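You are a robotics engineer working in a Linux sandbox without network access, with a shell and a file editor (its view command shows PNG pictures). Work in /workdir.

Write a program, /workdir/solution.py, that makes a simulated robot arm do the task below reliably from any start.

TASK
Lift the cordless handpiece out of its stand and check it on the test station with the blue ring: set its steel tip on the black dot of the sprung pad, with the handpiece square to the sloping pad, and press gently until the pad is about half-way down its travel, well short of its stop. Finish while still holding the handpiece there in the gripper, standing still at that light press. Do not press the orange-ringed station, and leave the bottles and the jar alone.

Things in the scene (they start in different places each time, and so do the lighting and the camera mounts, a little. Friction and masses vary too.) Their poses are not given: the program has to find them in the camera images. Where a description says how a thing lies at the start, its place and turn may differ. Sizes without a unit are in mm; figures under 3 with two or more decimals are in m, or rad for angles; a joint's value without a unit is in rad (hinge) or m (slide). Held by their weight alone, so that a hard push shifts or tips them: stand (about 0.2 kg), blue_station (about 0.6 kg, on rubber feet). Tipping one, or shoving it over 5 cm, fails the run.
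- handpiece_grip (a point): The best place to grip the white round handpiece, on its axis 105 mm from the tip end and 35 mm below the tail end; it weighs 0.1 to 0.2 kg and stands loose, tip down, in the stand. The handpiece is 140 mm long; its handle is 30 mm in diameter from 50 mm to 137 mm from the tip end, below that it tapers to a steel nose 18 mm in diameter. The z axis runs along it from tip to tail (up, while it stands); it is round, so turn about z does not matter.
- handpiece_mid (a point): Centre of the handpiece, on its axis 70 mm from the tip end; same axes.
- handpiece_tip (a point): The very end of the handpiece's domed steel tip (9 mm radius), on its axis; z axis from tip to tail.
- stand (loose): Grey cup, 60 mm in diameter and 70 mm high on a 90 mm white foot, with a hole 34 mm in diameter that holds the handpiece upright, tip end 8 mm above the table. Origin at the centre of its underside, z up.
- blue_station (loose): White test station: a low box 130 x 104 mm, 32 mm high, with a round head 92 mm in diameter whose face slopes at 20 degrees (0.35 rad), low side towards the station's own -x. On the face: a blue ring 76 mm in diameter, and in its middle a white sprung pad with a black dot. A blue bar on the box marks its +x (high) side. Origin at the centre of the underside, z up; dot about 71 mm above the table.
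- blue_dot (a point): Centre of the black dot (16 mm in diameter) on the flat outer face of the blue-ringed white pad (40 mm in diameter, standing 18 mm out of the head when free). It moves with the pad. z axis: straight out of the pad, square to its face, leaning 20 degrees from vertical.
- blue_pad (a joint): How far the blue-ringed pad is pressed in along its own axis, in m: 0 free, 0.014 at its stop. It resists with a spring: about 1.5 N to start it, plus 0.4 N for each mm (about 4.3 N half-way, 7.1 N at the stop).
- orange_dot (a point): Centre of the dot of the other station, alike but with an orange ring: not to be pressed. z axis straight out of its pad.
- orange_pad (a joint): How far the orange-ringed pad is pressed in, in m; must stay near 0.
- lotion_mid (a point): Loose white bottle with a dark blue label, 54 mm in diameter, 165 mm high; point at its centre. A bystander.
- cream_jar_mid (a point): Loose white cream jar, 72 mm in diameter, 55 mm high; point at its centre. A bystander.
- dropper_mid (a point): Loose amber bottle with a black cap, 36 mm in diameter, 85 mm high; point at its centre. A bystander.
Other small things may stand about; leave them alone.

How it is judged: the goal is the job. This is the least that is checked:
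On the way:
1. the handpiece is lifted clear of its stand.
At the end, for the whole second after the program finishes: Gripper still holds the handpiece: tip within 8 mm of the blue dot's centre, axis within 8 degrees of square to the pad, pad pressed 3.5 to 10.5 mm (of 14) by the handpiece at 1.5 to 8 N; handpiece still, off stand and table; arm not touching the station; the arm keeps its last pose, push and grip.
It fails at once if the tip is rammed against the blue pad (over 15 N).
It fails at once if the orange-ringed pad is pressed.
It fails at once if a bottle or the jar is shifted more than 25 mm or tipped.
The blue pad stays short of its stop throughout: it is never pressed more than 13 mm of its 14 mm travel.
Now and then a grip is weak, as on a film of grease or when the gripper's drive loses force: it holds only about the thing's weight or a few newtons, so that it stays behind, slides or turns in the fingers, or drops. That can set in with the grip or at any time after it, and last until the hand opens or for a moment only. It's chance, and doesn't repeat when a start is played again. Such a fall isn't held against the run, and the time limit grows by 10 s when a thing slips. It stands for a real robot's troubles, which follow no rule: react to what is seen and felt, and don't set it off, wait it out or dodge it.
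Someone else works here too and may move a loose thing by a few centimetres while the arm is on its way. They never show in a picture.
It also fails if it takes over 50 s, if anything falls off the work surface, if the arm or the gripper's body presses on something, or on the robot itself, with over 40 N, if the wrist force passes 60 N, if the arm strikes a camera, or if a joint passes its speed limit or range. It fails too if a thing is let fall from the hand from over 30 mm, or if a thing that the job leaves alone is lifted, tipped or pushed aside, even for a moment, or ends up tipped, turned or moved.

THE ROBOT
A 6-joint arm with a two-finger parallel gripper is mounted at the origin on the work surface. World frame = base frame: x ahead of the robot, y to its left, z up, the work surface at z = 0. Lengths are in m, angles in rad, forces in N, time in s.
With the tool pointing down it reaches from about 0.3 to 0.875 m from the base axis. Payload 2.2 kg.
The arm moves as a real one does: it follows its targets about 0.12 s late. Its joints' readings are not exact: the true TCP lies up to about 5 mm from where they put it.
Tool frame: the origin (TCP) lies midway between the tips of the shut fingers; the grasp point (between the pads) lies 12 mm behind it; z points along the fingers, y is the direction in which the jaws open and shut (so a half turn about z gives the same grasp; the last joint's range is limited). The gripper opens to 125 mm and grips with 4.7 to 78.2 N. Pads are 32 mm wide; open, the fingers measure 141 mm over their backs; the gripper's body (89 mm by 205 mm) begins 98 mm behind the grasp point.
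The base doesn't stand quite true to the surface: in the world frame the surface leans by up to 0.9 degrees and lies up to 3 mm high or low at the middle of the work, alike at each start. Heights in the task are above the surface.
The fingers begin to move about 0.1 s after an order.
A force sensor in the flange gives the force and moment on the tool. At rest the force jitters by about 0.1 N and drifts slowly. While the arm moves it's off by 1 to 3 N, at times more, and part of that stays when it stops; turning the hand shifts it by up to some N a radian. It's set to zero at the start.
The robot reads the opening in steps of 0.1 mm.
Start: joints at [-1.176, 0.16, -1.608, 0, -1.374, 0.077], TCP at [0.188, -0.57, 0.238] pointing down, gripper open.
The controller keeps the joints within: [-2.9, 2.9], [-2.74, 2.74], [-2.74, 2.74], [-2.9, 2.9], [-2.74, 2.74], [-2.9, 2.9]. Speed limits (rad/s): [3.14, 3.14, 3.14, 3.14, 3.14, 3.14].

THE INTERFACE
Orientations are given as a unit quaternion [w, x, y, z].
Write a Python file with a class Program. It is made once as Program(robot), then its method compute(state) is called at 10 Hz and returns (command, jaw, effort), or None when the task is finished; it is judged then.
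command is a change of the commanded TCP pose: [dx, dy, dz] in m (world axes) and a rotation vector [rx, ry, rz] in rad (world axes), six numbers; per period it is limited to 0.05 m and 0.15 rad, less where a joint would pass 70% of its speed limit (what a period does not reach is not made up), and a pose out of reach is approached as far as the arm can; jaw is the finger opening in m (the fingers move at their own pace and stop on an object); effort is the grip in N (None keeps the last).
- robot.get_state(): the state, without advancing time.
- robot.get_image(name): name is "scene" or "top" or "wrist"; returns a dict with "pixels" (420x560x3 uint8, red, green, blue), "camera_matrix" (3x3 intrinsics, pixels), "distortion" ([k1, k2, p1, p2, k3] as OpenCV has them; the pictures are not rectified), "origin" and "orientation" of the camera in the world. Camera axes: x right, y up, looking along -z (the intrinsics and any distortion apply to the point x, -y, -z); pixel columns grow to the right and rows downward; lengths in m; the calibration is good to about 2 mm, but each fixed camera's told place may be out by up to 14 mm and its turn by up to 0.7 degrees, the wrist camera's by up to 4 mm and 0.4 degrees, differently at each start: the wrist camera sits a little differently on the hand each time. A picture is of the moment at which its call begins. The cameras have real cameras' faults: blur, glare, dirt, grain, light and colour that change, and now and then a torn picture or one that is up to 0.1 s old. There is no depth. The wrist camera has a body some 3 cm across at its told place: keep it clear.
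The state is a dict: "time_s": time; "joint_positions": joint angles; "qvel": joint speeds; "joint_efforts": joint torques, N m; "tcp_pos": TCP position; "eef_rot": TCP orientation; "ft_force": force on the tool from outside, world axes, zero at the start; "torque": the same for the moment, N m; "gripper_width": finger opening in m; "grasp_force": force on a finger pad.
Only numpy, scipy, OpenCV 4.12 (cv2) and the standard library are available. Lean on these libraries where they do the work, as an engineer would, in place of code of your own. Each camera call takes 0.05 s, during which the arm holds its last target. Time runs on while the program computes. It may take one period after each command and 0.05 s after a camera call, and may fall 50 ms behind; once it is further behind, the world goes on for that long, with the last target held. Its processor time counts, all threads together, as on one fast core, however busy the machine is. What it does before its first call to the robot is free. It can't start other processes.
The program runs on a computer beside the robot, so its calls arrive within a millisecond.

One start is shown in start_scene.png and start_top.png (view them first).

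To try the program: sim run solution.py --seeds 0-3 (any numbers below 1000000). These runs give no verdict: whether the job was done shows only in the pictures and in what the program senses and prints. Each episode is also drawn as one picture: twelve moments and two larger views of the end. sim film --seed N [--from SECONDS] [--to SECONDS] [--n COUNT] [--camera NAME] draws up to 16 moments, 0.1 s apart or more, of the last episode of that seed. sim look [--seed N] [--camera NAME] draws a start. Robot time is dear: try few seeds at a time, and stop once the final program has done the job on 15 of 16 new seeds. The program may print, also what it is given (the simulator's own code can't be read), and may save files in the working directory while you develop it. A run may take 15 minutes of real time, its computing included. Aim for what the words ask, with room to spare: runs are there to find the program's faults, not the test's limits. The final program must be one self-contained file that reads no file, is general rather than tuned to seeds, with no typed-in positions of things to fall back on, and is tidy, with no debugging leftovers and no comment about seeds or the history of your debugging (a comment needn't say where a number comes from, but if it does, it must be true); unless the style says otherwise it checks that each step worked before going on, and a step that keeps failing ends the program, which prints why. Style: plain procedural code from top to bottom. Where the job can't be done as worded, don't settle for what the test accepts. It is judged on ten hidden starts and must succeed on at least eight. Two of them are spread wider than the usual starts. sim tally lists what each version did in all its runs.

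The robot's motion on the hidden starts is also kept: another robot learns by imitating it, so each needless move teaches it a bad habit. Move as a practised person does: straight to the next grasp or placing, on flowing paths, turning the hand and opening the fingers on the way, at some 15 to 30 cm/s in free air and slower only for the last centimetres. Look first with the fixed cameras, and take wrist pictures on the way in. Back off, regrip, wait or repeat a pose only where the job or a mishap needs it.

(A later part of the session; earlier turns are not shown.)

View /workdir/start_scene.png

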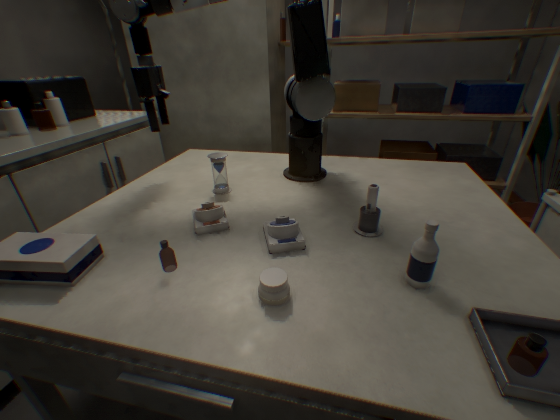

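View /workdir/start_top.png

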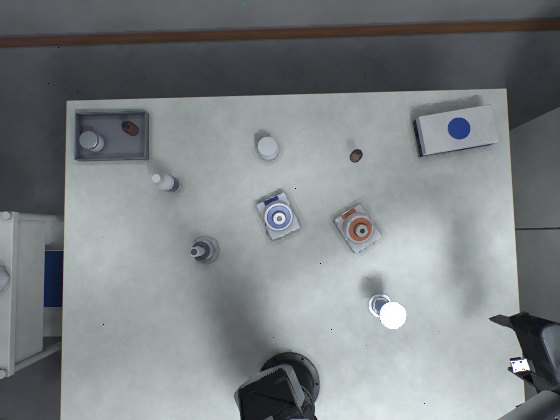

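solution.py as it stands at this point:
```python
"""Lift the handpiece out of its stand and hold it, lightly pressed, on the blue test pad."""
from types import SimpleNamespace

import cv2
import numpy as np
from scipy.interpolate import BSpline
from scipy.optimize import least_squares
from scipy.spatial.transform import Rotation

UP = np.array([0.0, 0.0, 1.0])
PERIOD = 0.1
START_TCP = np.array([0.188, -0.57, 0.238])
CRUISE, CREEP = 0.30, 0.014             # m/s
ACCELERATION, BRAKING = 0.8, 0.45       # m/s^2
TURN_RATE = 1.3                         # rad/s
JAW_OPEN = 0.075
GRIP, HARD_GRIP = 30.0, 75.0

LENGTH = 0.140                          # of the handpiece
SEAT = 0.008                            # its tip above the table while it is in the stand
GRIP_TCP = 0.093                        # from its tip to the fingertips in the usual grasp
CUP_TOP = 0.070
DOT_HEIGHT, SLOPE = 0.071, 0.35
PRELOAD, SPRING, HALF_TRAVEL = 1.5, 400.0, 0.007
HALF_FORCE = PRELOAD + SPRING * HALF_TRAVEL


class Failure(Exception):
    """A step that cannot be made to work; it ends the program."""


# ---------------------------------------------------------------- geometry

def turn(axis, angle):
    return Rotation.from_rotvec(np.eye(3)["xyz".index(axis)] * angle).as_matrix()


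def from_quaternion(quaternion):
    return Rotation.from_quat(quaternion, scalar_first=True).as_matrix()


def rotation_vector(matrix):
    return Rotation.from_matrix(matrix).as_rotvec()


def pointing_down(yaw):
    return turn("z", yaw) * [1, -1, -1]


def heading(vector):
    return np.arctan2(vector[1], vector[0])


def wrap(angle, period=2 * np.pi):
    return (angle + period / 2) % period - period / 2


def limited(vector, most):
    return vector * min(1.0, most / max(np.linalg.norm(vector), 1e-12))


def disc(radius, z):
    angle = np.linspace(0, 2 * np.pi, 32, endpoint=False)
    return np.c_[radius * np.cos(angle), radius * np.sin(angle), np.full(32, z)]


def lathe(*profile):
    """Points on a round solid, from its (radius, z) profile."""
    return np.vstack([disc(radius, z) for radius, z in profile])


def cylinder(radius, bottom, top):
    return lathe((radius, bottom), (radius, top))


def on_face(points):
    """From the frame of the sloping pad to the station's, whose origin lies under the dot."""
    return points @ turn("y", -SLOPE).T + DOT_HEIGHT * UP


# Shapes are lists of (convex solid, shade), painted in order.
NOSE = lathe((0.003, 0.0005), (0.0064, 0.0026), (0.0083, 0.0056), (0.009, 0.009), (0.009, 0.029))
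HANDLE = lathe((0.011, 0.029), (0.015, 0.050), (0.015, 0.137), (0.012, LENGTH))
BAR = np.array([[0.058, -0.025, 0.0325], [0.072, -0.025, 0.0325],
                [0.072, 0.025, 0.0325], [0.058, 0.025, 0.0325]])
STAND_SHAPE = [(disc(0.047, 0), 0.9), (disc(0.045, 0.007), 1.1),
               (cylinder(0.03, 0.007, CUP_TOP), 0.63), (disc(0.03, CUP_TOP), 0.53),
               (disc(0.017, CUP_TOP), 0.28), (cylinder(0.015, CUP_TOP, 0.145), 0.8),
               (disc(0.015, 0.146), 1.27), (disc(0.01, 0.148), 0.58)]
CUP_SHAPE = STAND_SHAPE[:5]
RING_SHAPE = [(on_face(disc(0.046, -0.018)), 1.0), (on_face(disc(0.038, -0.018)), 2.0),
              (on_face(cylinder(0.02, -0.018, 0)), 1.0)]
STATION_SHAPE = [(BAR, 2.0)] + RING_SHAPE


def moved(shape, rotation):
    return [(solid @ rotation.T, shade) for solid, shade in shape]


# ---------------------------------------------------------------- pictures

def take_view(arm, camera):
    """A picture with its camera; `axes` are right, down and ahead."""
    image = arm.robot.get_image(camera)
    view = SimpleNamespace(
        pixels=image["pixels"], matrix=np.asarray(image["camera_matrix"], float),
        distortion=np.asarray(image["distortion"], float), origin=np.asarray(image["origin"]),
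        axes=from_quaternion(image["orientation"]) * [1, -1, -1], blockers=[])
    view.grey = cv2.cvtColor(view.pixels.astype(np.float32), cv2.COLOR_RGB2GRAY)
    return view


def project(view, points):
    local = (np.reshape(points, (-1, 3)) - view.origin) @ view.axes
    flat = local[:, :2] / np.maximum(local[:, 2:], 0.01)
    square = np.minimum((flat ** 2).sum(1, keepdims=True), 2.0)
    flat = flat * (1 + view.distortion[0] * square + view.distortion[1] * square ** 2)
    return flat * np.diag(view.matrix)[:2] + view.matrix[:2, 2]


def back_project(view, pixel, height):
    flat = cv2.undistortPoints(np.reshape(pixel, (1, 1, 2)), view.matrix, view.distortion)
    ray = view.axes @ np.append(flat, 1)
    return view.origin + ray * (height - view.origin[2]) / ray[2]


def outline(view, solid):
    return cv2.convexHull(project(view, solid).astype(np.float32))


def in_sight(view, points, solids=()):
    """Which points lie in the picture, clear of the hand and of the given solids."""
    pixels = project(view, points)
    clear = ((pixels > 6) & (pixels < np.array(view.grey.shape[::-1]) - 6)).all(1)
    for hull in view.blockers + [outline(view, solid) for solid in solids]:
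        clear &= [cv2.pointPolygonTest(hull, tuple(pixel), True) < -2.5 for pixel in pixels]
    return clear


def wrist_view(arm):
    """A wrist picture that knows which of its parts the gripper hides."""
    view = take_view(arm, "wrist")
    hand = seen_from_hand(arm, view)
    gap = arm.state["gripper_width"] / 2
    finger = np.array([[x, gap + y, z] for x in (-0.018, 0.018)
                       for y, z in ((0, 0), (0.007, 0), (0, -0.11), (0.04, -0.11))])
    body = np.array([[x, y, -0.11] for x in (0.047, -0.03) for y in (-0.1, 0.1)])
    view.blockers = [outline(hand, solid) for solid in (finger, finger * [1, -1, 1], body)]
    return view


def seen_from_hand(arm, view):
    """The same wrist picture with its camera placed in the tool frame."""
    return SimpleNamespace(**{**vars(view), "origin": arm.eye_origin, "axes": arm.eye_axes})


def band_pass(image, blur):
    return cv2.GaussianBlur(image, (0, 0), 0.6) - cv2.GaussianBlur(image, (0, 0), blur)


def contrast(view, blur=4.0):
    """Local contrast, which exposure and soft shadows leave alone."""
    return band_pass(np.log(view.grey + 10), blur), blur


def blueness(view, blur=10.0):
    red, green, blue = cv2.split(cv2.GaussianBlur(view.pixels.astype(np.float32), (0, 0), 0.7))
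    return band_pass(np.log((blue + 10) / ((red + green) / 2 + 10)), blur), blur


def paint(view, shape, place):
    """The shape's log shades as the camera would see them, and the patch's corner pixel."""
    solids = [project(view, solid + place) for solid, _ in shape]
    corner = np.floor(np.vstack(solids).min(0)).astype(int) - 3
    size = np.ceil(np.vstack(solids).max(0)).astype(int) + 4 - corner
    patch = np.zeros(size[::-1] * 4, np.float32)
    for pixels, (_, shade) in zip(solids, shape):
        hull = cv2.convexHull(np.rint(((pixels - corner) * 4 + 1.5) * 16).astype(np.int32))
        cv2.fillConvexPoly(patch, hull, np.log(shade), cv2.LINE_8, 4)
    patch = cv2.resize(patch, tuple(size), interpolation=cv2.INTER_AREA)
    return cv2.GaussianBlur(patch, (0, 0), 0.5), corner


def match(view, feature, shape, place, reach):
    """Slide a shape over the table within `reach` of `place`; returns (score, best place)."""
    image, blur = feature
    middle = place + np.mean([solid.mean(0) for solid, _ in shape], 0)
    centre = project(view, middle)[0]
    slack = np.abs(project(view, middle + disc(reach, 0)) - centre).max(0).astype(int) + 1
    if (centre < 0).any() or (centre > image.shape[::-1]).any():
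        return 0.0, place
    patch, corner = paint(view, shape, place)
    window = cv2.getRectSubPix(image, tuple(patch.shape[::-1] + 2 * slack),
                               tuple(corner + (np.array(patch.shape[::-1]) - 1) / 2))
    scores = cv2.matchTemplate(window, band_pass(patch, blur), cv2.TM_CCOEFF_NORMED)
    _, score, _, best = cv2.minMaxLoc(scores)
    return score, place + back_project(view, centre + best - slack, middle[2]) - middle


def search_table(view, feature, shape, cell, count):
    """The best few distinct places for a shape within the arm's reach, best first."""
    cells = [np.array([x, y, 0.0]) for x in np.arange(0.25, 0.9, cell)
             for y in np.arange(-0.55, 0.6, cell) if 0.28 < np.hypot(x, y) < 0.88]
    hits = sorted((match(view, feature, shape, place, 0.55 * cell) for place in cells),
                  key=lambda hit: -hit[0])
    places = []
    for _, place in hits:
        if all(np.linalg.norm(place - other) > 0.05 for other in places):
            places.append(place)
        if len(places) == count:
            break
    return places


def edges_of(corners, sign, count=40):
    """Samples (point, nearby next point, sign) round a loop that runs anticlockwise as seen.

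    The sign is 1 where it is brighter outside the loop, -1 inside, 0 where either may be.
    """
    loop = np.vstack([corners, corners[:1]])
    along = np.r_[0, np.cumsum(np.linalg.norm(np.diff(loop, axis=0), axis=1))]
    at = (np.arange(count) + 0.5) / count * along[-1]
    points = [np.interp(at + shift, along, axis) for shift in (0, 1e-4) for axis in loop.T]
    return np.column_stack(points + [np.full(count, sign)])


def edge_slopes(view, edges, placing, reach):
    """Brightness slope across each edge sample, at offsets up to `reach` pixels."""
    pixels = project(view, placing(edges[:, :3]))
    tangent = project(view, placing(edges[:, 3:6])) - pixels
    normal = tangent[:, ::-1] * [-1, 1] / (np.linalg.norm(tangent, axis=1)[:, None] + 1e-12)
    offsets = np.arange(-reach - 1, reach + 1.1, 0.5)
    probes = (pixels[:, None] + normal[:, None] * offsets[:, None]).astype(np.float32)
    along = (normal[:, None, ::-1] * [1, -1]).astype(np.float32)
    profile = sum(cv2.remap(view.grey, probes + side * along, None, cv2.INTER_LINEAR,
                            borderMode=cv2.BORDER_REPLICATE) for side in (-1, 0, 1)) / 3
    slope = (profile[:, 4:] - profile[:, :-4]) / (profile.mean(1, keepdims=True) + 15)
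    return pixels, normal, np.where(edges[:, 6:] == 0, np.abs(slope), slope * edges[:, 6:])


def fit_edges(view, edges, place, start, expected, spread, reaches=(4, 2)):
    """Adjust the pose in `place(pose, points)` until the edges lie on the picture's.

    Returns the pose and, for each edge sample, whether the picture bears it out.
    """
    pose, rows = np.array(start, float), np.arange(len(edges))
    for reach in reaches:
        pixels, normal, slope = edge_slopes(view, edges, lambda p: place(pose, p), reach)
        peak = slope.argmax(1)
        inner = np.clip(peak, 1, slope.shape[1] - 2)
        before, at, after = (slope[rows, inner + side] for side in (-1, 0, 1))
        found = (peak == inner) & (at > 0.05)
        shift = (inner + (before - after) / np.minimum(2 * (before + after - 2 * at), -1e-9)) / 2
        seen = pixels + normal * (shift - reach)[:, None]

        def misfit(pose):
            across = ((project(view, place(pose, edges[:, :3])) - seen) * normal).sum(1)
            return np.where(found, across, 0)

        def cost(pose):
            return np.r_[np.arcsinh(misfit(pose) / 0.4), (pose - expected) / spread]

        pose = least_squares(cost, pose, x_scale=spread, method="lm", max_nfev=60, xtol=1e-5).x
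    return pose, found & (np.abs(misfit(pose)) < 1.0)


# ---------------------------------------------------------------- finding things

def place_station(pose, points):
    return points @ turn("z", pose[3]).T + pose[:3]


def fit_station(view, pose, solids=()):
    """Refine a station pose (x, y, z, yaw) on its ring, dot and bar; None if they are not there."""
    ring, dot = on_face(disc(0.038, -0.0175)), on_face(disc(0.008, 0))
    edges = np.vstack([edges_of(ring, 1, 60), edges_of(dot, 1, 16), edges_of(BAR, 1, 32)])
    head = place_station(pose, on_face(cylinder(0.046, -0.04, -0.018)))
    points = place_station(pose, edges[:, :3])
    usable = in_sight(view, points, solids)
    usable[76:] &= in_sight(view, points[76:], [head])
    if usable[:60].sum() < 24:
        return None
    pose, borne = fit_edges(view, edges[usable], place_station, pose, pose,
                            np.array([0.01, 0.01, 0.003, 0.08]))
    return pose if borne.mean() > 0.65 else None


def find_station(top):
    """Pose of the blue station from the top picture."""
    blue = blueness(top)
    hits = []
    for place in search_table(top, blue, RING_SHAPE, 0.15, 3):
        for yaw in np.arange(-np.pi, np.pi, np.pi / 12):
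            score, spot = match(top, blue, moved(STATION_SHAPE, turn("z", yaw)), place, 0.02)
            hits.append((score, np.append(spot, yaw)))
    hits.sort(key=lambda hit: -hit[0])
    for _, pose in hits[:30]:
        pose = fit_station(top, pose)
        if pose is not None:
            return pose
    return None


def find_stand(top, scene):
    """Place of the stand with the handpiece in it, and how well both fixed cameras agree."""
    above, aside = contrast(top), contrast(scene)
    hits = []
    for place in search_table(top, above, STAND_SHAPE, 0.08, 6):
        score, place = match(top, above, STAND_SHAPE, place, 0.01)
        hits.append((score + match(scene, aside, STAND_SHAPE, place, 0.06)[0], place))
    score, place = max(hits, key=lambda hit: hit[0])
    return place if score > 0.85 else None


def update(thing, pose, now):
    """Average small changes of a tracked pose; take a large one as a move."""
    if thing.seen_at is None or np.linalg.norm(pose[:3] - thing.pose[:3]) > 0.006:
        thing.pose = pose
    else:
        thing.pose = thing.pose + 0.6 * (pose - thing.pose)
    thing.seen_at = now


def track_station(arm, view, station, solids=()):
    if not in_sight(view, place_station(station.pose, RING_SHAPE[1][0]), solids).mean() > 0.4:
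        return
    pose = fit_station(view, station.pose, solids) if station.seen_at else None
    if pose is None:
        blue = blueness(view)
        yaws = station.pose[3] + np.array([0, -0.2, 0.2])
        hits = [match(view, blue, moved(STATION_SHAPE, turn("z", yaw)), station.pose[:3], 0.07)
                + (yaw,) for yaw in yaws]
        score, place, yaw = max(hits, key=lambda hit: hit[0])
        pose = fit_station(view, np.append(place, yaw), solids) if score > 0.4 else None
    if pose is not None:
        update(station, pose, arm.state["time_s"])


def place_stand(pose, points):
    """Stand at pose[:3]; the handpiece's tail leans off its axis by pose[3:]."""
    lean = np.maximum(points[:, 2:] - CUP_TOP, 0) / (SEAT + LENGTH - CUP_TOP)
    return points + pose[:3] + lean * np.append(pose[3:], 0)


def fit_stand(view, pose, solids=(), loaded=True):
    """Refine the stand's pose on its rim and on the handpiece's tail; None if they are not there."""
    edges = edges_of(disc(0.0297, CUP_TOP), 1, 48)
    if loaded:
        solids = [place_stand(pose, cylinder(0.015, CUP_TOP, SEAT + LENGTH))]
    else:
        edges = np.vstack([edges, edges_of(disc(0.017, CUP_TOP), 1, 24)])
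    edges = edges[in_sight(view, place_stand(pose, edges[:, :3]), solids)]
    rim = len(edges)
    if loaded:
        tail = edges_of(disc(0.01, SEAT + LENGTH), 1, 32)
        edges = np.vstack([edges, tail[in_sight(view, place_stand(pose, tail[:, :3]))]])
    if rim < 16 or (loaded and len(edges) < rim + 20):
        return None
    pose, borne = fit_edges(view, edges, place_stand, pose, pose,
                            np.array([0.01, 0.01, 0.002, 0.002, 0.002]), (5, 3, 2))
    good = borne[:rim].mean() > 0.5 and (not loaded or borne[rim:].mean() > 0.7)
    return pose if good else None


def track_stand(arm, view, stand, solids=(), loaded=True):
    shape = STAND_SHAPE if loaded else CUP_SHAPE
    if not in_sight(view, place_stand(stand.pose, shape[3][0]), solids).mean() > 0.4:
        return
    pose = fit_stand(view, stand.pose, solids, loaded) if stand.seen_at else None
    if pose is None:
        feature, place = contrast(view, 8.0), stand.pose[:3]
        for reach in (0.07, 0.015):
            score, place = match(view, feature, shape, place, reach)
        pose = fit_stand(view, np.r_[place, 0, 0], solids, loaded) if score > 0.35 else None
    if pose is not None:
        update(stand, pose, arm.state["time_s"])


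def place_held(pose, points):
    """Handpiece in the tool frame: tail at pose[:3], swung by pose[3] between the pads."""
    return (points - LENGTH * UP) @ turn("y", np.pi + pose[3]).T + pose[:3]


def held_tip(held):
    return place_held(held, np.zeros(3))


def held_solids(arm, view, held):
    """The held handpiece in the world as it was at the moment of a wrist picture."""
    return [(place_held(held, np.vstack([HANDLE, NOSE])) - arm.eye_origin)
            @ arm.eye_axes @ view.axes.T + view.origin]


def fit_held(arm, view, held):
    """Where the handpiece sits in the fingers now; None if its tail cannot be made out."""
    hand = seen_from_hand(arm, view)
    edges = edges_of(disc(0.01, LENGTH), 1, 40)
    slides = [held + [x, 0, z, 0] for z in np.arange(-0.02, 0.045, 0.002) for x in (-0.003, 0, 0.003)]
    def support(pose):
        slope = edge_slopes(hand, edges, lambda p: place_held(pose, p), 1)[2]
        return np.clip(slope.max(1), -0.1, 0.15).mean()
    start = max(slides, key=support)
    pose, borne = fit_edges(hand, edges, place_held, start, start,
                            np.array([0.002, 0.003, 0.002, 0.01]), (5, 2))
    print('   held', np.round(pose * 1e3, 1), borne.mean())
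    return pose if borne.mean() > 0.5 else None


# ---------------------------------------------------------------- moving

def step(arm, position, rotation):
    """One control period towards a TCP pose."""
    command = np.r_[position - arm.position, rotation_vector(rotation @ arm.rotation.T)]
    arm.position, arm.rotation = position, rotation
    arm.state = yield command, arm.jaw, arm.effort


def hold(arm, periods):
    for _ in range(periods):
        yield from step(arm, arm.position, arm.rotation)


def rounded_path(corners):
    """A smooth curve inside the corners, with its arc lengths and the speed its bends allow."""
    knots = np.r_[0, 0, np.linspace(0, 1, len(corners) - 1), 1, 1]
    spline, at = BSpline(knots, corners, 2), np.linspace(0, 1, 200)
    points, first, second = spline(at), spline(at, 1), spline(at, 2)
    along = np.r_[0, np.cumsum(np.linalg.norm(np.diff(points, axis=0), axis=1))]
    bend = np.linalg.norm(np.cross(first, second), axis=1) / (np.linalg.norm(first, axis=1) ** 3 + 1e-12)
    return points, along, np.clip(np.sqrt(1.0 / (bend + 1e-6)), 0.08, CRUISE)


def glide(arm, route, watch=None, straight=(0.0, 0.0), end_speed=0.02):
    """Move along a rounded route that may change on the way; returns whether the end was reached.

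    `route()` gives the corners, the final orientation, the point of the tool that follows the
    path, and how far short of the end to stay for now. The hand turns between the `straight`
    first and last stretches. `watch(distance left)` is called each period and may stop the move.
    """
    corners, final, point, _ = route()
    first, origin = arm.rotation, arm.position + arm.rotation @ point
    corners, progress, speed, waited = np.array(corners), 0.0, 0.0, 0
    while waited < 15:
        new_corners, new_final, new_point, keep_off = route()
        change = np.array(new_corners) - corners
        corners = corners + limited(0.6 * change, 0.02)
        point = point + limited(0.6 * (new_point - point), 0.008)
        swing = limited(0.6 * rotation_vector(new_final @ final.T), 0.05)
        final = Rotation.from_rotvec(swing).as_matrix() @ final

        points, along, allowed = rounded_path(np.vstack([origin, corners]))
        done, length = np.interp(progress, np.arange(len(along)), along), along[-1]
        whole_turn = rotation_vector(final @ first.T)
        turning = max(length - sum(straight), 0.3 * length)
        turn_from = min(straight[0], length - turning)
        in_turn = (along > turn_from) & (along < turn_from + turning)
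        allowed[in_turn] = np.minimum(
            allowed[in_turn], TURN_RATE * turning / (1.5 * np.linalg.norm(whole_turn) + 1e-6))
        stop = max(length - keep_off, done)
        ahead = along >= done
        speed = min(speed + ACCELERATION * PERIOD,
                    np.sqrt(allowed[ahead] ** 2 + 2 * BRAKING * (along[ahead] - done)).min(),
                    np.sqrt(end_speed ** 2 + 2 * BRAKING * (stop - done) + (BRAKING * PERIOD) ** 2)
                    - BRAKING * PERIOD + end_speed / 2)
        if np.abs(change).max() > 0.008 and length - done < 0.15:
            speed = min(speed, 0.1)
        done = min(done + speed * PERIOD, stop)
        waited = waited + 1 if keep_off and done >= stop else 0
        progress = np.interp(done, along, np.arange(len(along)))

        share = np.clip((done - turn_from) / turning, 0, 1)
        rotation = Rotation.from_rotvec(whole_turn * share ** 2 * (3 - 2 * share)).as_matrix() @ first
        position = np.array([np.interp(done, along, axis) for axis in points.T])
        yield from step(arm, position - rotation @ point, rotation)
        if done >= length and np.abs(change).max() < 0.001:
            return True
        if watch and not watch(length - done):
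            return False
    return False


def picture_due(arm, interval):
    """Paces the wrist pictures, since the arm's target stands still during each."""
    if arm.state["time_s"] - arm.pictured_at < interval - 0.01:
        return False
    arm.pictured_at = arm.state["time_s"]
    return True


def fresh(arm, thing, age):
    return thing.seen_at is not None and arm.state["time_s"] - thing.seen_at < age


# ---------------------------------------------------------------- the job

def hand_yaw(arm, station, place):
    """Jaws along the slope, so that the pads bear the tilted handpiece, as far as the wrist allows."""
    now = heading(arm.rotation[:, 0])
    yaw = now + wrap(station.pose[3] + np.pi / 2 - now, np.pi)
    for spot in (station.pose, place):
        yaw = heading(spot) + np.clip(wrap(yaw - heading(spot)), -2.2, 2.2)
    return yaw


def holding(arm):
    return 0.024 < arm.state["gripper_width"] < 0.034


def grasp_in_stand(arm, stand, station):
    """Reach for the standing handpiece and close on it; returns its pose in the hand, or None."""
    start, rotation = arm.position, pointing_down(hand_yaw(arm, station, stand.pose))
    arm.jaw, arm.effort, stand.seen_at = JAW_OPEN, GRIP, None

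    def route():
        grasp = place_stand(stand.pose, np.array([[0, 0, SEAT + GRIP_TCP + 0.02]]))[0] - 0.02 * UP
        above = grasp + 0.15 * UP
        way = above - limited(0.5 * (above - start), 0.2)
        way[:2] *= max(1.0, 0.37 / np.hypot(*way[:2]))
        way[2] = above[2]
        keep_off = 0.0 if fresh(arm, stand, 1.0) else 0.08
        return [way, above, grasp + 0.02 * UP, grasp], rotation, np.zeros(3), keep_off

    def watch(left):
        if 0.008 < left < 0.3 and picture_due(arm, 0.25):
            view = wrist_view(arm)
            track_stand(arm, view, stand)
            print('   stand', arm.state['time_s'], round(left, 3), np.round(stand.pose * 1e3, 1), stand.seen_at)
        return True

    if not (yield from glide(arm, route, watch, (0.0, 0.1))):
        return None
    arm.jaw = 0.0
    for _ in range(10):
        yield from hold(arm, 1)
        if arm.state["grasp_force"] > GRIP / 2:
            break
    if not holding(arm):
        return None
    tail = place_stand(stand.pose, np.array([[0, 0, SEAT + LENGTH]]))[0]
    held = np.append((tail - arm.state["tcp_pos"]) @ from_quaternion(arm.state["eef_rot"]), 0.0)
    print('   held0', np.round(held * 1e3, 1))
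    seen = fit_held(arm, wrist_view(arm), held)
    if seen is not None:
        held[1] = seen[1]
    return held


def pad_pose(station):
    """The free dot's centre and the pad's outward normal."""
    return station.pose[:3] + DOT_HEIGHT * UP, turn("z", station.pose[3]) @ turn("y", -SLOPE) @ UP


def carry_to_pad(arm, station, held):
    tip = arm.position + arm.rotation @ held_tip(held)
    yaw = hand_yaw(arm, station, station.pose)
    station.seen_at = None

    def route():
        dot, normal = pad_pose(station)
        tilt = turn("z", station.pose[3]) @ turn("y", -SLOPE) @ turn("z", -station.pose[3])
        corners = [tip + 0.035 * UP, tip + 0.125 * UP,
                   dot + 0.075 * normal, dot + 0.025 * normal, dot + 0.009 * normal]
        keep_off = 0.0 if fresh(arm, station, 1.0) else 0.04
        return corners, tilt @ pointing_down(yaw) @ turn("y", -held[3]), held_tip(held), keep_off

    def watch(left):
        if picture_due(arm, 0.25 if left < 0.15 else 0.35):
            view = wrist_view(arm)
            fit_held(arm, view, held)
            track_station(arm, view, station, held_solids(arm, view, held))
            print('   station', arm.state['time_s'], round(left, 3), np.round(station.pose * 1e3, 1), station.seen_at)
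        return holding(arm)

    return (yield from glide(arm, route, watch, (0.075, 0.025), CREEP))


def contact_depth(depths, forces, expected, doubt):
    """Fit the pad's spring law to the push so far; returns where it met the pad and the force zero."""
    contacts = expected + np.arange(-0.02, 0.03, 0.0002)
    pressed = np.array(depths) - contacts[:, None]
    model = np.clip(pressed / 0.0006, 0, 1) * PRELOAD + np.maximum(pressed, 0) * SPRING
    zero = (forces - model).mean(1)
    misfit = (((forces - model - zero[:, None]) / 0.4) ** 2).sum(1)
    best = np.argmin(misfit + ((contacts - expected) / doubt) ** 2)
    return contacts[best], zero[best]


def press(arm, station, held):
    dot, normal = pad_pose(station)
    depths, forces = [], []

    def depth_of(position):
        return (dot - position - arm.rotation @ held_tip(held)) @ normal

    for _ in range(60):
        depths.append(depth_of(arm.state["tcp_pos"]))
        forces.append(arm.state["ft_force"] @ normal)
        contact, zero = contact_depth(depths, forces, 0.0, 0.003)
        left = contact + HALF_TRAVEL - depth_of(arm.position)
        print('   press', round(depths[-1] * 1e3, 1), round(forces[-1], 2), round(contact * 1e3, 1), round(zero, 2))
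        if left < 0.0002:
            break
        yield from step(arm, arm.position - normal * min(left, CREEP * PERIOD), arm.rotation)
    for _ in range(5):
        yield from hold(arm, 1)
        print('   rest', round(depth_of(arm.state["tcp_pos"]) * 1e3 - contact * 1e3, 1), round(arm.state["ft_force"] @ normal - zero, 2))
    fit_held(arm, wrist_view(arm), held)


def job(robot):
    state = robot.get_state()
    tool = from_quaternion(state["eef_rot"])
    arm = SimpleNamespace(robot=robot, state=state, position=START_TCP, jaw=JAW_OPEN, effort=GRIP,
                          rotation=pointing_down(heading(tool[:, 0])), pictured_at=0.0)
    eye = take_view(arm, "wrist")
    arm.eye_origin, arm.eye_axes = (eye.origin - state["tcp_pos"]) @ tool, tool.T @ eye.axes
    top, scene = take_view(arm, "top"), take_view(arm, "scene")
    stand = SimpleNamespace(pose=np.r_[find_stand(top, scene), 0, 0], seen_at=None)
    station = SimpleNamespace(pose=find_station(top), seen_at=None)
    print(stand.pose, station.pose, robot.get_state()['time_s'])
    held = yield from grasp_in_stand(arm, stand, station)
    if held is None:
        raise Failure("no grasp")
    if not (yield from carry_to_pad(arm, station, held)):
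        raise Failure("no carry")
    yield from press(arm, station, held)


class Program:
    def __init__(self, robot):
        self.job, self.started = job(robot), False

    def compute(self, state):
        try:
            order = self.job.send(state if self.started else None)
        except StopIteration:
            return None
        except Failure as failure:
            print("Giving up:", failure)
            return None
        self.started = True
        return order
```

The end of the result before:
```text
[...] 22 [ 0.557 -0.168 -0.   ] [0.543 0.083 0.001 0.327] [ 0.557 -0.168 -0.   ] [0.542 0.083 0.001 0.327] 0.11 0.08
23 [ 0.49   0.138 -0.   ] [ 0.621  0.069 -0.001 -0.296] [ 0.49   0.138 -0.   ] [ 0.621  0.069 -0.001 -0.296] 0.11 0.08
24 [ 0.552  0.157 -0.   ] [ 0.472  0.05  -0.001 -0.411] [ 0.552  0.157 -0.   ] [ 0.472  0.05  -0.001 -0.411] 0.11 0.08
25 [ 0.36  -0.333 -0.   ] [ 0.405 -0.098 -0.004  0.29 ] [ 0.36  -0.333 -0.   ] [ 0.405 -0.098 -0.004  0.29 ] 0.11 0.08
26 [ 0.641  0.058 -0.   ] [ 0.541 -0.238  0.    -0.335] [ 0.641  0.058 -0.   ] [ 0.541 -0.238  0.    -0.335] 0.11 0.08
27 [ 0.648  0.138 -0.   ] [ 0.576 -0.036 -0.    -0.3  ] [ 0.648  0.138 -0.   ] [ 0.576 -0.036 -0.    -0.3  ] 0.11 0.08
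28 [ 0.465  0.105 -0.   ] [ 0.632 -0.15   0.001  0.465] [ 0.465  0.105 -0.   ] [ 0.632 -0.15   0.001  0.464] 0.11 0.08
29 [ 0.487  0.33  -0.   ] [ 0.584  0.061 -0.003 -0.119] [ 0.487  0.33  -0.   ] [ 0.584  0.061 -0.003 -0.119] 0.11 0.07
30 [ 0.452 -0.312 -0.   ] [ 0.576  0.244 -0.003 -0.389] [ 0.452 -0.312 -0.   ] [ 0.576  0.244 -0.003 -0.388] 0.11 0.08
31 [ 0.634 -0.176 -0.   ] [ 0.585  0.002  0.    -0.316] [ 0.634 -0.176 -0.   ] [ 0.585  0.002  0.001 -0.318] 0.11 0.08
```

```bash
cd /workdir; cat > dev/logger.txt <<'E'

import pickle as _pk, os as _os
class _Rb:
    def __init__(s,r): s.r=r; s.imgs=[]
    def get_state(s): return s.r.get_state()
    def get_image(s,n):
        st=s.r.get_state(); i=s.r.get_image(n); s.imgs.append((n,st,i)); return i
_P=Program
class Program:
    def __init__(s,r): s.r=_Rb(r); s.p=_P(s.r); s.log=[]
    def dump(s):
        k=_os.urandom(4).hex(); print('LOGID',k); _pk.dump((s.log,s.r.imgs),open(f'/workdir/data/tmp{k}.pkl','wb'))
    def compute(s,st):
        try: o=s.p.compute(st)
        except Exception:
            import traceback; print(traceback.format_exc()); o=None
        s.log.append((st,o))
        if o is None:
            s.r.get_image('wrist'); s.r.get_image('scene'); s.dump()
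        return o
E
cat > dev/go.sh <<'E'
#!/bin/bash
# usage: go.sh seeds [patch file]
cd /workdir; cat solution.py $2 dev/logger.txt > dev/run.py
sim run dev/run.py --seeds $1 > dev/last.log 2>&1
python3 - <<'P'
import re,os
t=open('/workdir/dev/last.log').read()
for blk in re.split(r'(?m)^(?=seed \d+:)',t):
    m=re.match(r'seed (\d+):',blk); k=re.search(r'LOGID (\w+)',blk)
    if m and k: os.rename(f'/workdir/data/tmp{k[1]}.pkl',f'/workdir/data/r{m[1]}.pkl')
P
cat dev/last.log
E
chmod +x dev/go.sh; dev/go.sh 0-3
```

```text
seed 0: ran (6.02 s, 0.22 s of it while the program computed)
  peaks (forces smoothed over 0.04 s; joint_speed as a share of its limit): {'wrist_N': 3.4, 'joint_speed': 0.2}
  printed:
    [ 5.48131495e-01 -2.38677267e-01 -1.38777878e-17  0.00000000e+00
      0.00000000e+00] [0.66477374 0.12887735 0.00465639 0.22228901] 0.3667
       stand 1.5667 0.287 [ 548.1 -238.7   -0.     0.     0. ] None
       stand 1.8167 0.227 [ 548.1 -238.7   -0.     0.     0. ] None
       stand 2.0667 0.167 [ 548.1 -238.7   -0.     0.     0. ] None
       stand 2.3167 0.121 [ 548.1 -238.7   -0.     0.     0. ] None
       stand 2.5667 0.093 [ 548.1 -238.7   -0.     0.     0. ] None
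       stand 2.8167 0.08 [ 548.1 -238.7   -0.     0.     0. ] None
       stand 3.0667 0.08 [ 548.1 -238.7   -0.     0.     0. ] None
       stand 3.3167 0.08 [ 548.1 -238.7   -0.     0.     0. ] None
       stand 3.5667 0.08 [ 548.1 -238.7   -0.     0.     0. ] None
       stand 3.8167 0.08 [ 548.1 -238.7   -0.     0.     0. ] None
       stand 4.0667 0.08 [ 548.1 -238.7   -0.     0.     0. ] None
       stand 4.3167 0.08 [ 548.1 -238.7   -0.     0.     0. ] None
       stand 4.5667 0.08 [ 548.1 -238.7   -0.     0.     0. ] None
    Giving up: no grasp
    LOGID 18327dba
seed 1: ran (10.96 s, 0.16 s of it while the program computed)
  peaks (forces smoothed over 0.04 s; joint_speed as a share of its limit): {'wrist_N': 5.31, 'joint_speed': 0.31}
  printed:
    [ 5.24953626e-01  1.14608134e-01 -1.38777878e-17  0.00000000e+00
      0.00000000e+00] [ 0.55374407 -0.14399845 -0.00137979 -0.08372396] 0.3083
       stand 2.4083 0.282 [525.  114.6  -0.    0.    0. ] None
       stand 2.6583 0.221 [525.  114.6  -0.    0.    0. ] None
       stand 2.9083 0.162 [525.  114.6  -0.    0.    0. ] None
       stand 3.1583 0.118 [525.  114.6  -0.    0.    0. ] None
       stand 3.4083 0.091 [ 5.352e+02  9.640e+01 -4.100e+00 -4.000e-01  1.100e+00] 3.4083
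       stand 3.6583 0.071 [ 5.352e+02  9.640e+01 -4.100e+00 -4.000e-01  1.100e+00] 3.4083
       stand 3.9083 0.034 [ 5.352e+02  9.640e+01 -4.100e+00 -4.000e-01  1.100e+00] 3.4083
       stand 4.1583 0.009 [ 5.352e+02  9.640e+01 -4.100e+00 -4.000e-01  1.100e+00] 3.4083
       held0 [ -0.3  -0.2 -46.1   0. ]
       held [  3.5  -0.5 -56.8  -2. ] 0.45
       held [  4.1  -0.2 -58.1  -1. ] 0.425
       station 4.9583 0.381 [ 553.7 -144.    -1.4  -83.7] None
       held [  3.8  -0.2 -57.2  -0.2] 0.425
       station 5.3083 0.316 [ 553.7 -144.    -1.4  -83.7] None
       held [ -0.4  -2.3 -45.4  18.7] 1.0
       station 5.6583 0.255 [ 553.7 -144.    -1.4  -83.7] None
       held [ -2.1  -2.8 -41.2   6.7] 1.0
       station 6.0083 0.165 [ 565.2 -164.4    7.4  -83.4] 6.0083
       held [ -2.1  -2.8 -41.4   8. ] 1.0
       station 6.2583 0.131 [ 564.8 -164.     0.8  -89.3] 6.2583
       held [ -2.2  -2.9 -41.2   7.3] 0.975
       station 6.5083 0.088 [ 564.1 -163.2    1.   -81.4] 6.5083
       held [ -2.   -2.8 -41.5   5.5] 1.0
       station 6.7583 0.049 [ 563.3 -162.6    0.7  -78.9] 6.7583
       held [ -1.9  -2.8 -41.7   5.5] 1.0
       station 7.0083 0.022 [ 562.5 -162.     1.   -77.2] 7.0083
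       held [ -2.   -2.8 -41.5   4.9] 1.0
       station 7.2583 0.004 [ 562.1 -161.8    1.1  -75.5] 7.2583
       press -10.7 -0.01 -0.0 -0.01
       press -9.8 -0.27 -0.0 -0.14
       press -8.8 0.0 -0.0 -0.09
       press -7.2 0.25 -0.0 -0.01
       press -5.6 -0.27 -0.0 -0.06
       press -4.2 0.08 -0.0 -0.03
       press -2.7 0.01 -0.0 -0.03
       press -1.3 -0.48 -0.0 -0.08
       press 0.1 0.22 -0.0 -0.08
       press 1.5 -0.08 1.6 -0.05
       press 2.9 -0.07 3.0 -0.05
       press 4.3 0.44 4.2 -0.04
       press 5.5 1.53 4.2 -0.07
       press 6.9 2.13 4.2 -0.1
       press 8.3 2.62 5.0 -0.02
       press 9.7 2.67 5.0 -0.06
       rest 5.9 3.36
       rest 6.2 4.05
       rest 6.2 3.91
       rest 6.3 4.15
       rest 6.3 3.91
       held [ -1.9  -2.8 -41.7   5.2] 1.0
    LOGID 13752928
seed 2: ran (7.15 s, 0.15 s of it while the program computed)
  peaks (forces smoothed over 0.04 s; joint_speed as a share of its limit): {'wrist_N': 3.61, 'joint_speed': 0.34}
  printed:
    [ 5.47449257e-01  1.91458841e-01 -1.38777878e-17  0.00000000e+00
      0.00000000e+00] [ 0.64381572  0.04647036  0.0028719  -0.44846636] 0.3
       stand 2.6 0.295 [547.4 191.5  -0.    0.    0. ] None
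       stand 2.85 0.233 [547.4 191.5  -0.    0.    0. ] None
       stand 3.1 0.173 [547.4 191.5  -0.    0.    0. ] None
       stand 3.35 0.125 [547.4 191.5  -0.    0.    0. ] None
       stand 3.6 0.095 [547.4 191.5  -0.    0.    0. ] None
       stand 3.85 0.081 [547.4 191.5  -0.    0.    0. ] None
       stand 4.1 0.08 [547.4 191.5  -0.    0.    0. ] None
       stand 4.35 0.08 [547.4 191.5  -0.    0.    0. ] None
       stand 4.6 0.08 [547.4 191.5  -0.    0.    0. ] None
       stand 4.85 0.08 [547.4 191.5  -0.    0.    0. ] None
       stand 5.1 0.08 [547.4 191.5  -0.    0.    0. ] None
       stand 5.35 0.08 [547.4 191.5  -0.    0.    0. ] None
       stand 5.6 0.08 [547.4 191.5  -0.    0.    0. ] None
    Giving up: no grasp
    LOGID bbcd5674
seed 3: ran (6.38 s, 0.18 s of it while the program computed)
  peaks (forces smoothed over 0.04 s; joint_speed as a share of its limit): {'wrist_N': 3.49, 'joint_speed': 0.36}; upsets: ['blue_station was moved 25 mm at 2.1 s']
  printed:
    [ 5.15127616e-01 -6.31695987e-02 -1.38777878e-17  0.00000000e+00
      0.00000000e+00] [ 0.59192937 -0.20766621  0.00251263 -0.35037284] 0.3333
       stand 1.9333 0.278 [515.1 -63.2  -0.    0.    0. ] None
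       stand 2.1833 0.217 [515.1 -63.2  -0.    0.    0. ] None
       stand 2.4333 0.159 [515.1 -63.2  -0.    0.    0. ] None
       stand 2.6833 0.116 [515.1 -63.2  -0.    0.    0. ] None
       stand 2.9333 0.09 [515.1 -63.2  -0.    0.    0. ] None
       stand 3.1833 0.08 [515.1 -63.2  -0.    0.    0. ] None
       stand 3.4333 0.08 [515.1 -63.2  -0.    0.    0. ] None
       stand 3.6833 0.08 [515.1 -63.2  -0.    0.    0. ] None
       stand 3.9333 0.08 [515.1 -63.2  -0.    0.    0. ] None
       stand 4.1833 0.08 [515.1 -63.2  -0.    0.    0. ] None
       stand 4.4333 0.08 [515.1 -63.2  -0.    0.    0. ] None
       stand 4.6833 0.08 [515.1 -63.2  -0.    0.    0. ] None
       stand 4.9333 0.08 [515.1 -63.2  -0.    0.    0. ] None
    Giving up: no grasp
    LOGID 25e22124
seed 0 drawn, picture: /workdir/pics/film_43_0.png
seed 1 drawn, picture: /workdir/pics/film_43_1.png
seed 2 drawn, picture: /workdir/pics/film_43_2.png
seed 3 drawn, picture: /workdir/pics/film_43_3.png
4 run
```

```bash
cd /workdir; cat > dev/rp.py <<'E'
import pickle,sys,time
sys.path.insert(0,'/workdir')
import solution as S
from solution import *
np.set_printoptions(precision=1,suppress=True,linewidth=200)
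class Rb:
    def get_image(s,n): return s.i
def load(k):
    log,imgs=pickle.load(open(f'/workdir/data/r{k}.pkl','rb'))
    arm=SimpleNamespace(robot=Rb()); st,i=[(s,i) for n,s,i in imgs if n=='wrist'][0]; arm.robot.i=i; eye=take_view(arm,'wrist'); tool=from_quaternion(st['eef_rot'])
    arm.eye_origin, arm.eye_axes = (eye.origin - st["tcp_pos"]) @ tool, tool.T @ eye.axes
    return arm,log,imgs
def getv(arm,e):
    n,arm.state,arm.robot.i=e
    return wrist_view(arm) if n=='wrist' else take_view(arm,n)
DR=[]
_fe=S.fit_edges
def fe(view,edges,place,start,*a,**k):
    pose,b=_fe(view,edges,place,start,*a,**k); DR.append((project(view,place(np.array(start),edges[:,:3])),project(view,place(pose,edges[:,:3])),b,pose)); return pose,b
S.fit_edges=fe
def draw(v,box=(130,100,390,340),z=2.2,txt=''):
    im=v.pixels[box[1]:box[3],box[0]:box[2],::-1]; im=cv2.convertScaleAbs(im,alpha=230/np.percentile(im,98)); im=cv2.resize(im,None,fx=z,fy=z,interpolation=cv2.INTER_CUBIC)
    f=lambda p:tuple(np.rint((p-box[:2]+.5)*z-.5).astype(int).tolist())
    for h in v.blockers: cv2.polylines(im,[np.array([f(p) for p in h[:,0]])],True,(255,255,0),1)
    for a,p,b,_ in DR:
        for q in a: cv2.circle(im,f(q),0,(0,255,255),-1)
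        for q,g in zip(p,b): cv2.circle(im,f(q),1,(0,255,0) if g else (0,0,255),-1)
    DR.clear(); cv2.putText(im,txt,(4,16),0,.55,(0,0,255),2); return im
def sheet(ims,n=3,name='m'):
    while len(ims)%n: ims.append(ims[0]*0)
    cv2.imwrite(f'/workdir/pics/{name}.png',np.vstack([np.hstack(ims[i:i+n]) for i in range(0,len(ims),n)]))
E
cat > dev/t3.py <<'E'
from rp import *
ims=[]
for k,p in [(0,(.548,-.239)),(1,(.525,.115)),(2,(.547,.191)),(3,(.515,-.063))]:
    arm,log,imgs=load(k)
    for j in (5,6,9):
        v=getv(arm,imgs[j]); st=SimpleNamespace(pose=np.r_[p,0,0,0],seen_at=None)
        track_stand(arm,v,st); print(k,j,match(v,contrast(v,8.),STAND_SHAPE,np.r_[p,0],.07)[0],st.pose*1e3,[(d[2].mean(),d[3]*1e3) for d in DR]); ims.append(draw(v))
sheet(ims)
E
python3 dev/t3.py
```

View /workdir/pics/m.png

```text
0 5 0.49415770173072815 [ 548. -239.    0.    0.    0.] []
0 6 0.6412925720214844 [ 548. -239.    0.    0.    0.] []
0 9 0.5247658491134644 [ 548. -239.    0.    0.    0.] []
1 5 0.5101238489151001 [525. 115.   0.   0.   0.] []
1 6 0.6302899718284607 [525. 115.   0.   0.   0.] []
1 9 0.4370213747024536 [525. 115.   0.   0.   0.] []
2 5 0.5455593466758728 [547. 191.   0.   0.   0.] []
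2 6 0.5630609393119812 [547. 191.   0.   0.   0.] []
2 9 0.47375255823135376 [547. 191.   0.   0.   0.] []
3 5 0.509857177734375 [515. -63.   0.   0.   0.] []
3 6 0.5267642140388489 [515. -63.   0.   0.   0.] []
3 9 0.4636470377445221 [515. -63.   0.   0.   0.] []
```

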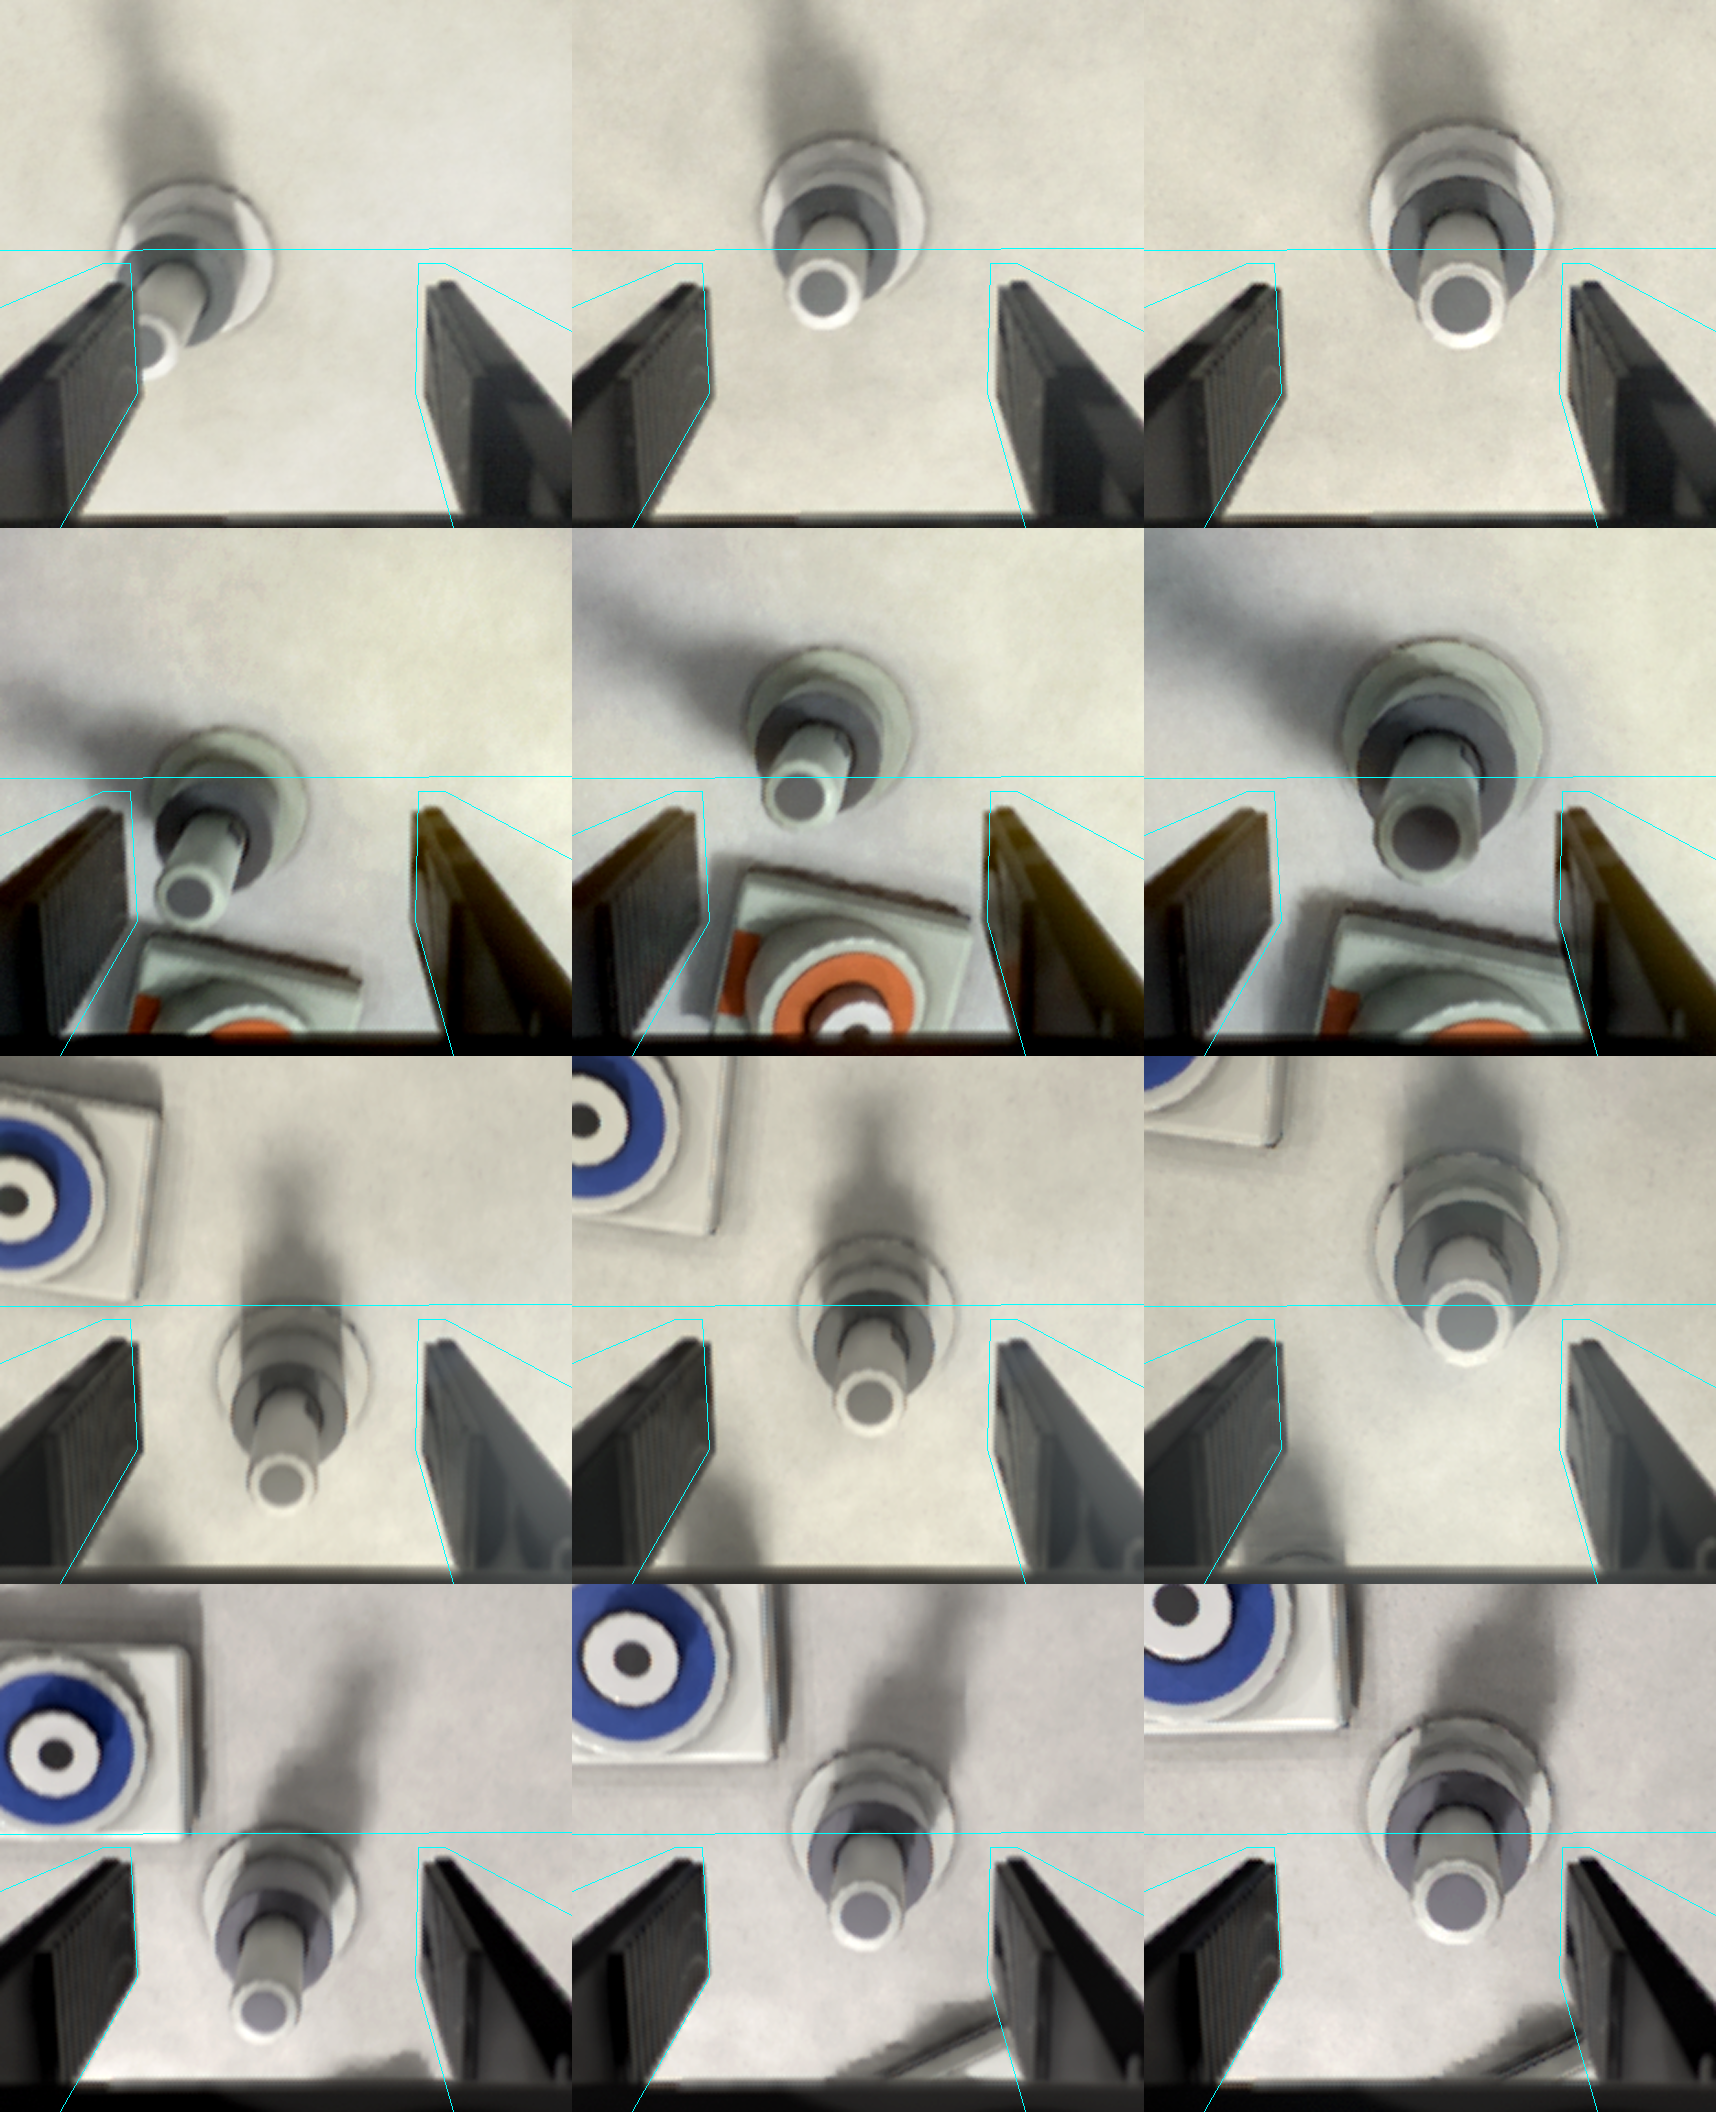

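```bash
cd /workdir; sed -i 's/for x in (0.047, -0.03) for y in (-0.1, 0.1)/for x in (0.014, -0.03) for y in (-0.1, 0.1)/; s/for x in (-0.018, 0.018)/for x in (-0.015, 0.015)/' solution.py
cat > dev/t3.py <<'E'
from rp import *
from scipy.optimize import least_squares
def tri(obs):
    A=np.zeros((3,3));b=np.zeros(3)
    for o,p in obs:
        d=(p-o)/np.linalg.norm(p-o);M=np.eye(3)-np.outer(d,d);A+=M;b+=M@o
    return np.linalg.solve(A,b)
for k,p in [(0,(.548,-.239)),(1,(.525,.115)),(2,(.547,.191)),(3,(.515,-.063))]:
    arm,log,imgs=load(k); st=SimpleNamespace(pose=np.r_[p,0,0,0],seen_at=None)
    for j in range(3,12):
        v=getv(arm,imgs[j]); 
        track_stand(arm,v,st); o=[(round(d[2].mean(),2),d[3]*1e3) for d in DR]
        if st.seen_at==arm.state['time_s']:
          for r,z in ((.01,.148),(.03,.07)):
            e=edges_of(disc(r,0),1,40); c=place_stand(st.pose,np.array([[0,0,z]]))[0]
            if z<.1: e=e[in_sight(v,e[:,:3]+c,[place_stand(st.pose,cylinder(.015,.07,.148))])]
            q,b=fit_edges(v,e,lambda x,P:P*x[2]+[x[0],x[1],z],[c[0],c[1],1],[c[0],c[1],1],np.array([.01,.01,.1]))
            o.append(q*[1e3,1e3,r*1e4])
        DR.clear(); print(k,j,o)
E
python3 dev/t3.py | sed 's/array//g; s/np.float64//g'
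```

```text
0 3 []
0 4 []
0 5 []
0 6 [((0.82), ([ 536.9, -236.6,   -5.1,   -1. ,    0.7]))]
0 7 [((0.85), ([ 536.9, -237.2,   -4.1,   -0.3,    0.2]))]
0 8 [((0.87), ([ 536.8, -237.2,   -4.1,   -0.2,    0.4])), ([ 536.4, -237.9,   92.7]), ([ 537. , -238. ,  294.6])]
0 9 [((0.91), ([ 536.7, -237.1,   -5. ,   -0.4,    0.8])), ([ 536.4, -237.9,   92.9]), ([ 537. , -238.1,  294.5])]
0 10 [((0.85), ([ 536.7, -237.1,   -5.1,   -0.3,    0.6])), ((0.85), ([ 536.7, -237.1,   -5.1,   -0.3,    0.5]))]
0 11 [((0.88), ([ 536.7, -237.1,   -5.3,   -0.3,    0.7])), ([ 536.4, -237.9,   92.8]), ([ 536.9, -238. ,  294.6])]
1 3 []
1 4 []
1 5 [((0.75), ([534.3,  97.1,  -6.4,   0.1,   1.5]))]
1 6 [((0.87), ([535.1,  96.9,  -5.9,  -0.1,   1. ])), ([534.1,  96.1,  92. ]), ([534.5,  95.7, 292.5])]
1 7 [((1.0), ([535.3,  96.6,  -7.3,  -0.2,   1. ])), ([534.4,  96. ,  92.8]), ([534.8,  95.7, 293.3])]
1 8 [((0.96), ([535. ,  96.1,  -7.4,  -0.3,   1.5])), ([534.1,  95.9,  93. ]), ([534.6,  95.3, 293.9])]
1 9 [((0.96), ([534.4,  96.4,  -7.4,   0.1,   1.7])), ([533.9,  95.9,  93.6]), ([534.1,  95.2, 293.6])]
1 10 [((0.94), ([534.2,  96.7,  -6.9,   0.1,   1.7])), ([533.6,  95.8,  94. ]), ([533.9,  95.3, 293.1])]
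1 11 [((0.98), ([534.4,  96.9,  -9. ,   3.2,   2.3])), ([536.3,  97.5,  97.2]), ([533.9,  95. , 291.4])]
2 3 []
2 4 []
2 5 [((0.96), ([532. , 187.5,  -5.7,  -0. ,   0.4])), ([531. , 185.4,  92.8]), ([531.1, 185.5, 293. ])]
2 6 [((0.97), ([532.7, 188.1,  -7.5,  -0. ,   0.9])), ([531.9, 186.3,  92. ]), ([532. , 186.2, 293. ])]
2 7 [((1.0), ([533.2, 187.8,  -7.8,   0.1,   1. ])), ([532.7, 186.8,  92.5]), ([532.8, 186.6, 293.4])]
2 8 [((0.99), ([533.2, 187.6,  -7.1,   0.1,   0.9])), ([532.7, 186.8,  93. ]), ([532.8, 186.5, 293.3])]
2 9 [((0.99), ([533.1, 187.6,  -7.1,   0.1,   1. ])), ([532.7, 186.7,  92.9]), ([532.8, 186.5, 293.3])]
2 10 [((0.99), ([533.1, 187.6,  -7.1,   0.1,   1. ])), ([532.7, 186.7,  92.8]), ([532.8, 186.5, 293.3])]
2 11 [((0.96), ([533.1, 187.6,  -6.9,  -0.1,   1. ])), ([532.7, 186.7,  92.7]), ([532.8, 186.5, 293.6])]
3 3 []
3 4 []
3 5 [((0.9), ([509.2, -51.8,  -4.4,  -0.4,   0.5])), ([507.8, -53.2,  93.2]), ([508.4, -53.3, 294.7])]
3 6 [((0.97), ([509.9, -52. ,  -5.7,  -0.4,   0.7])), ([508.7, -53. ,  92.9]), ([509.3, -53.3, 294.7])]
3 7 [((0.97), ([509.8, -52.5,  -4.9,  -0.4,   1. ])), ([508.9, -52.9,  93.5]), ([509.4, -53.3, 295.5])]
3 8 [((0.99), ([509.7, -52.5,  -4.5,  -0.4,   1. ])), ([508.8, -52.9,  93.8]), ([509.3, -53.3, 295.7])]
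3 9 [((0.99), ([509.7, -52.5,  -4.4,  -0.4,   1. ])), ([508.8, -52.9,  93.8]), ([509.3, -53.3, 295.6])]
3 10 [((0.99), ([509.7, -52.5,  -4.4,  -0.3,   1. ])), ([508.8, -52.9,  94. ]), ([509.3, -53.3, 295.5])]
3 11 [((0.99), ([509.6, -52.5,  -4.4,  -0.2,   1. ])), ([508.8, -52.9,  93.9]), ([509.2, -53.3, 295.4])]
```

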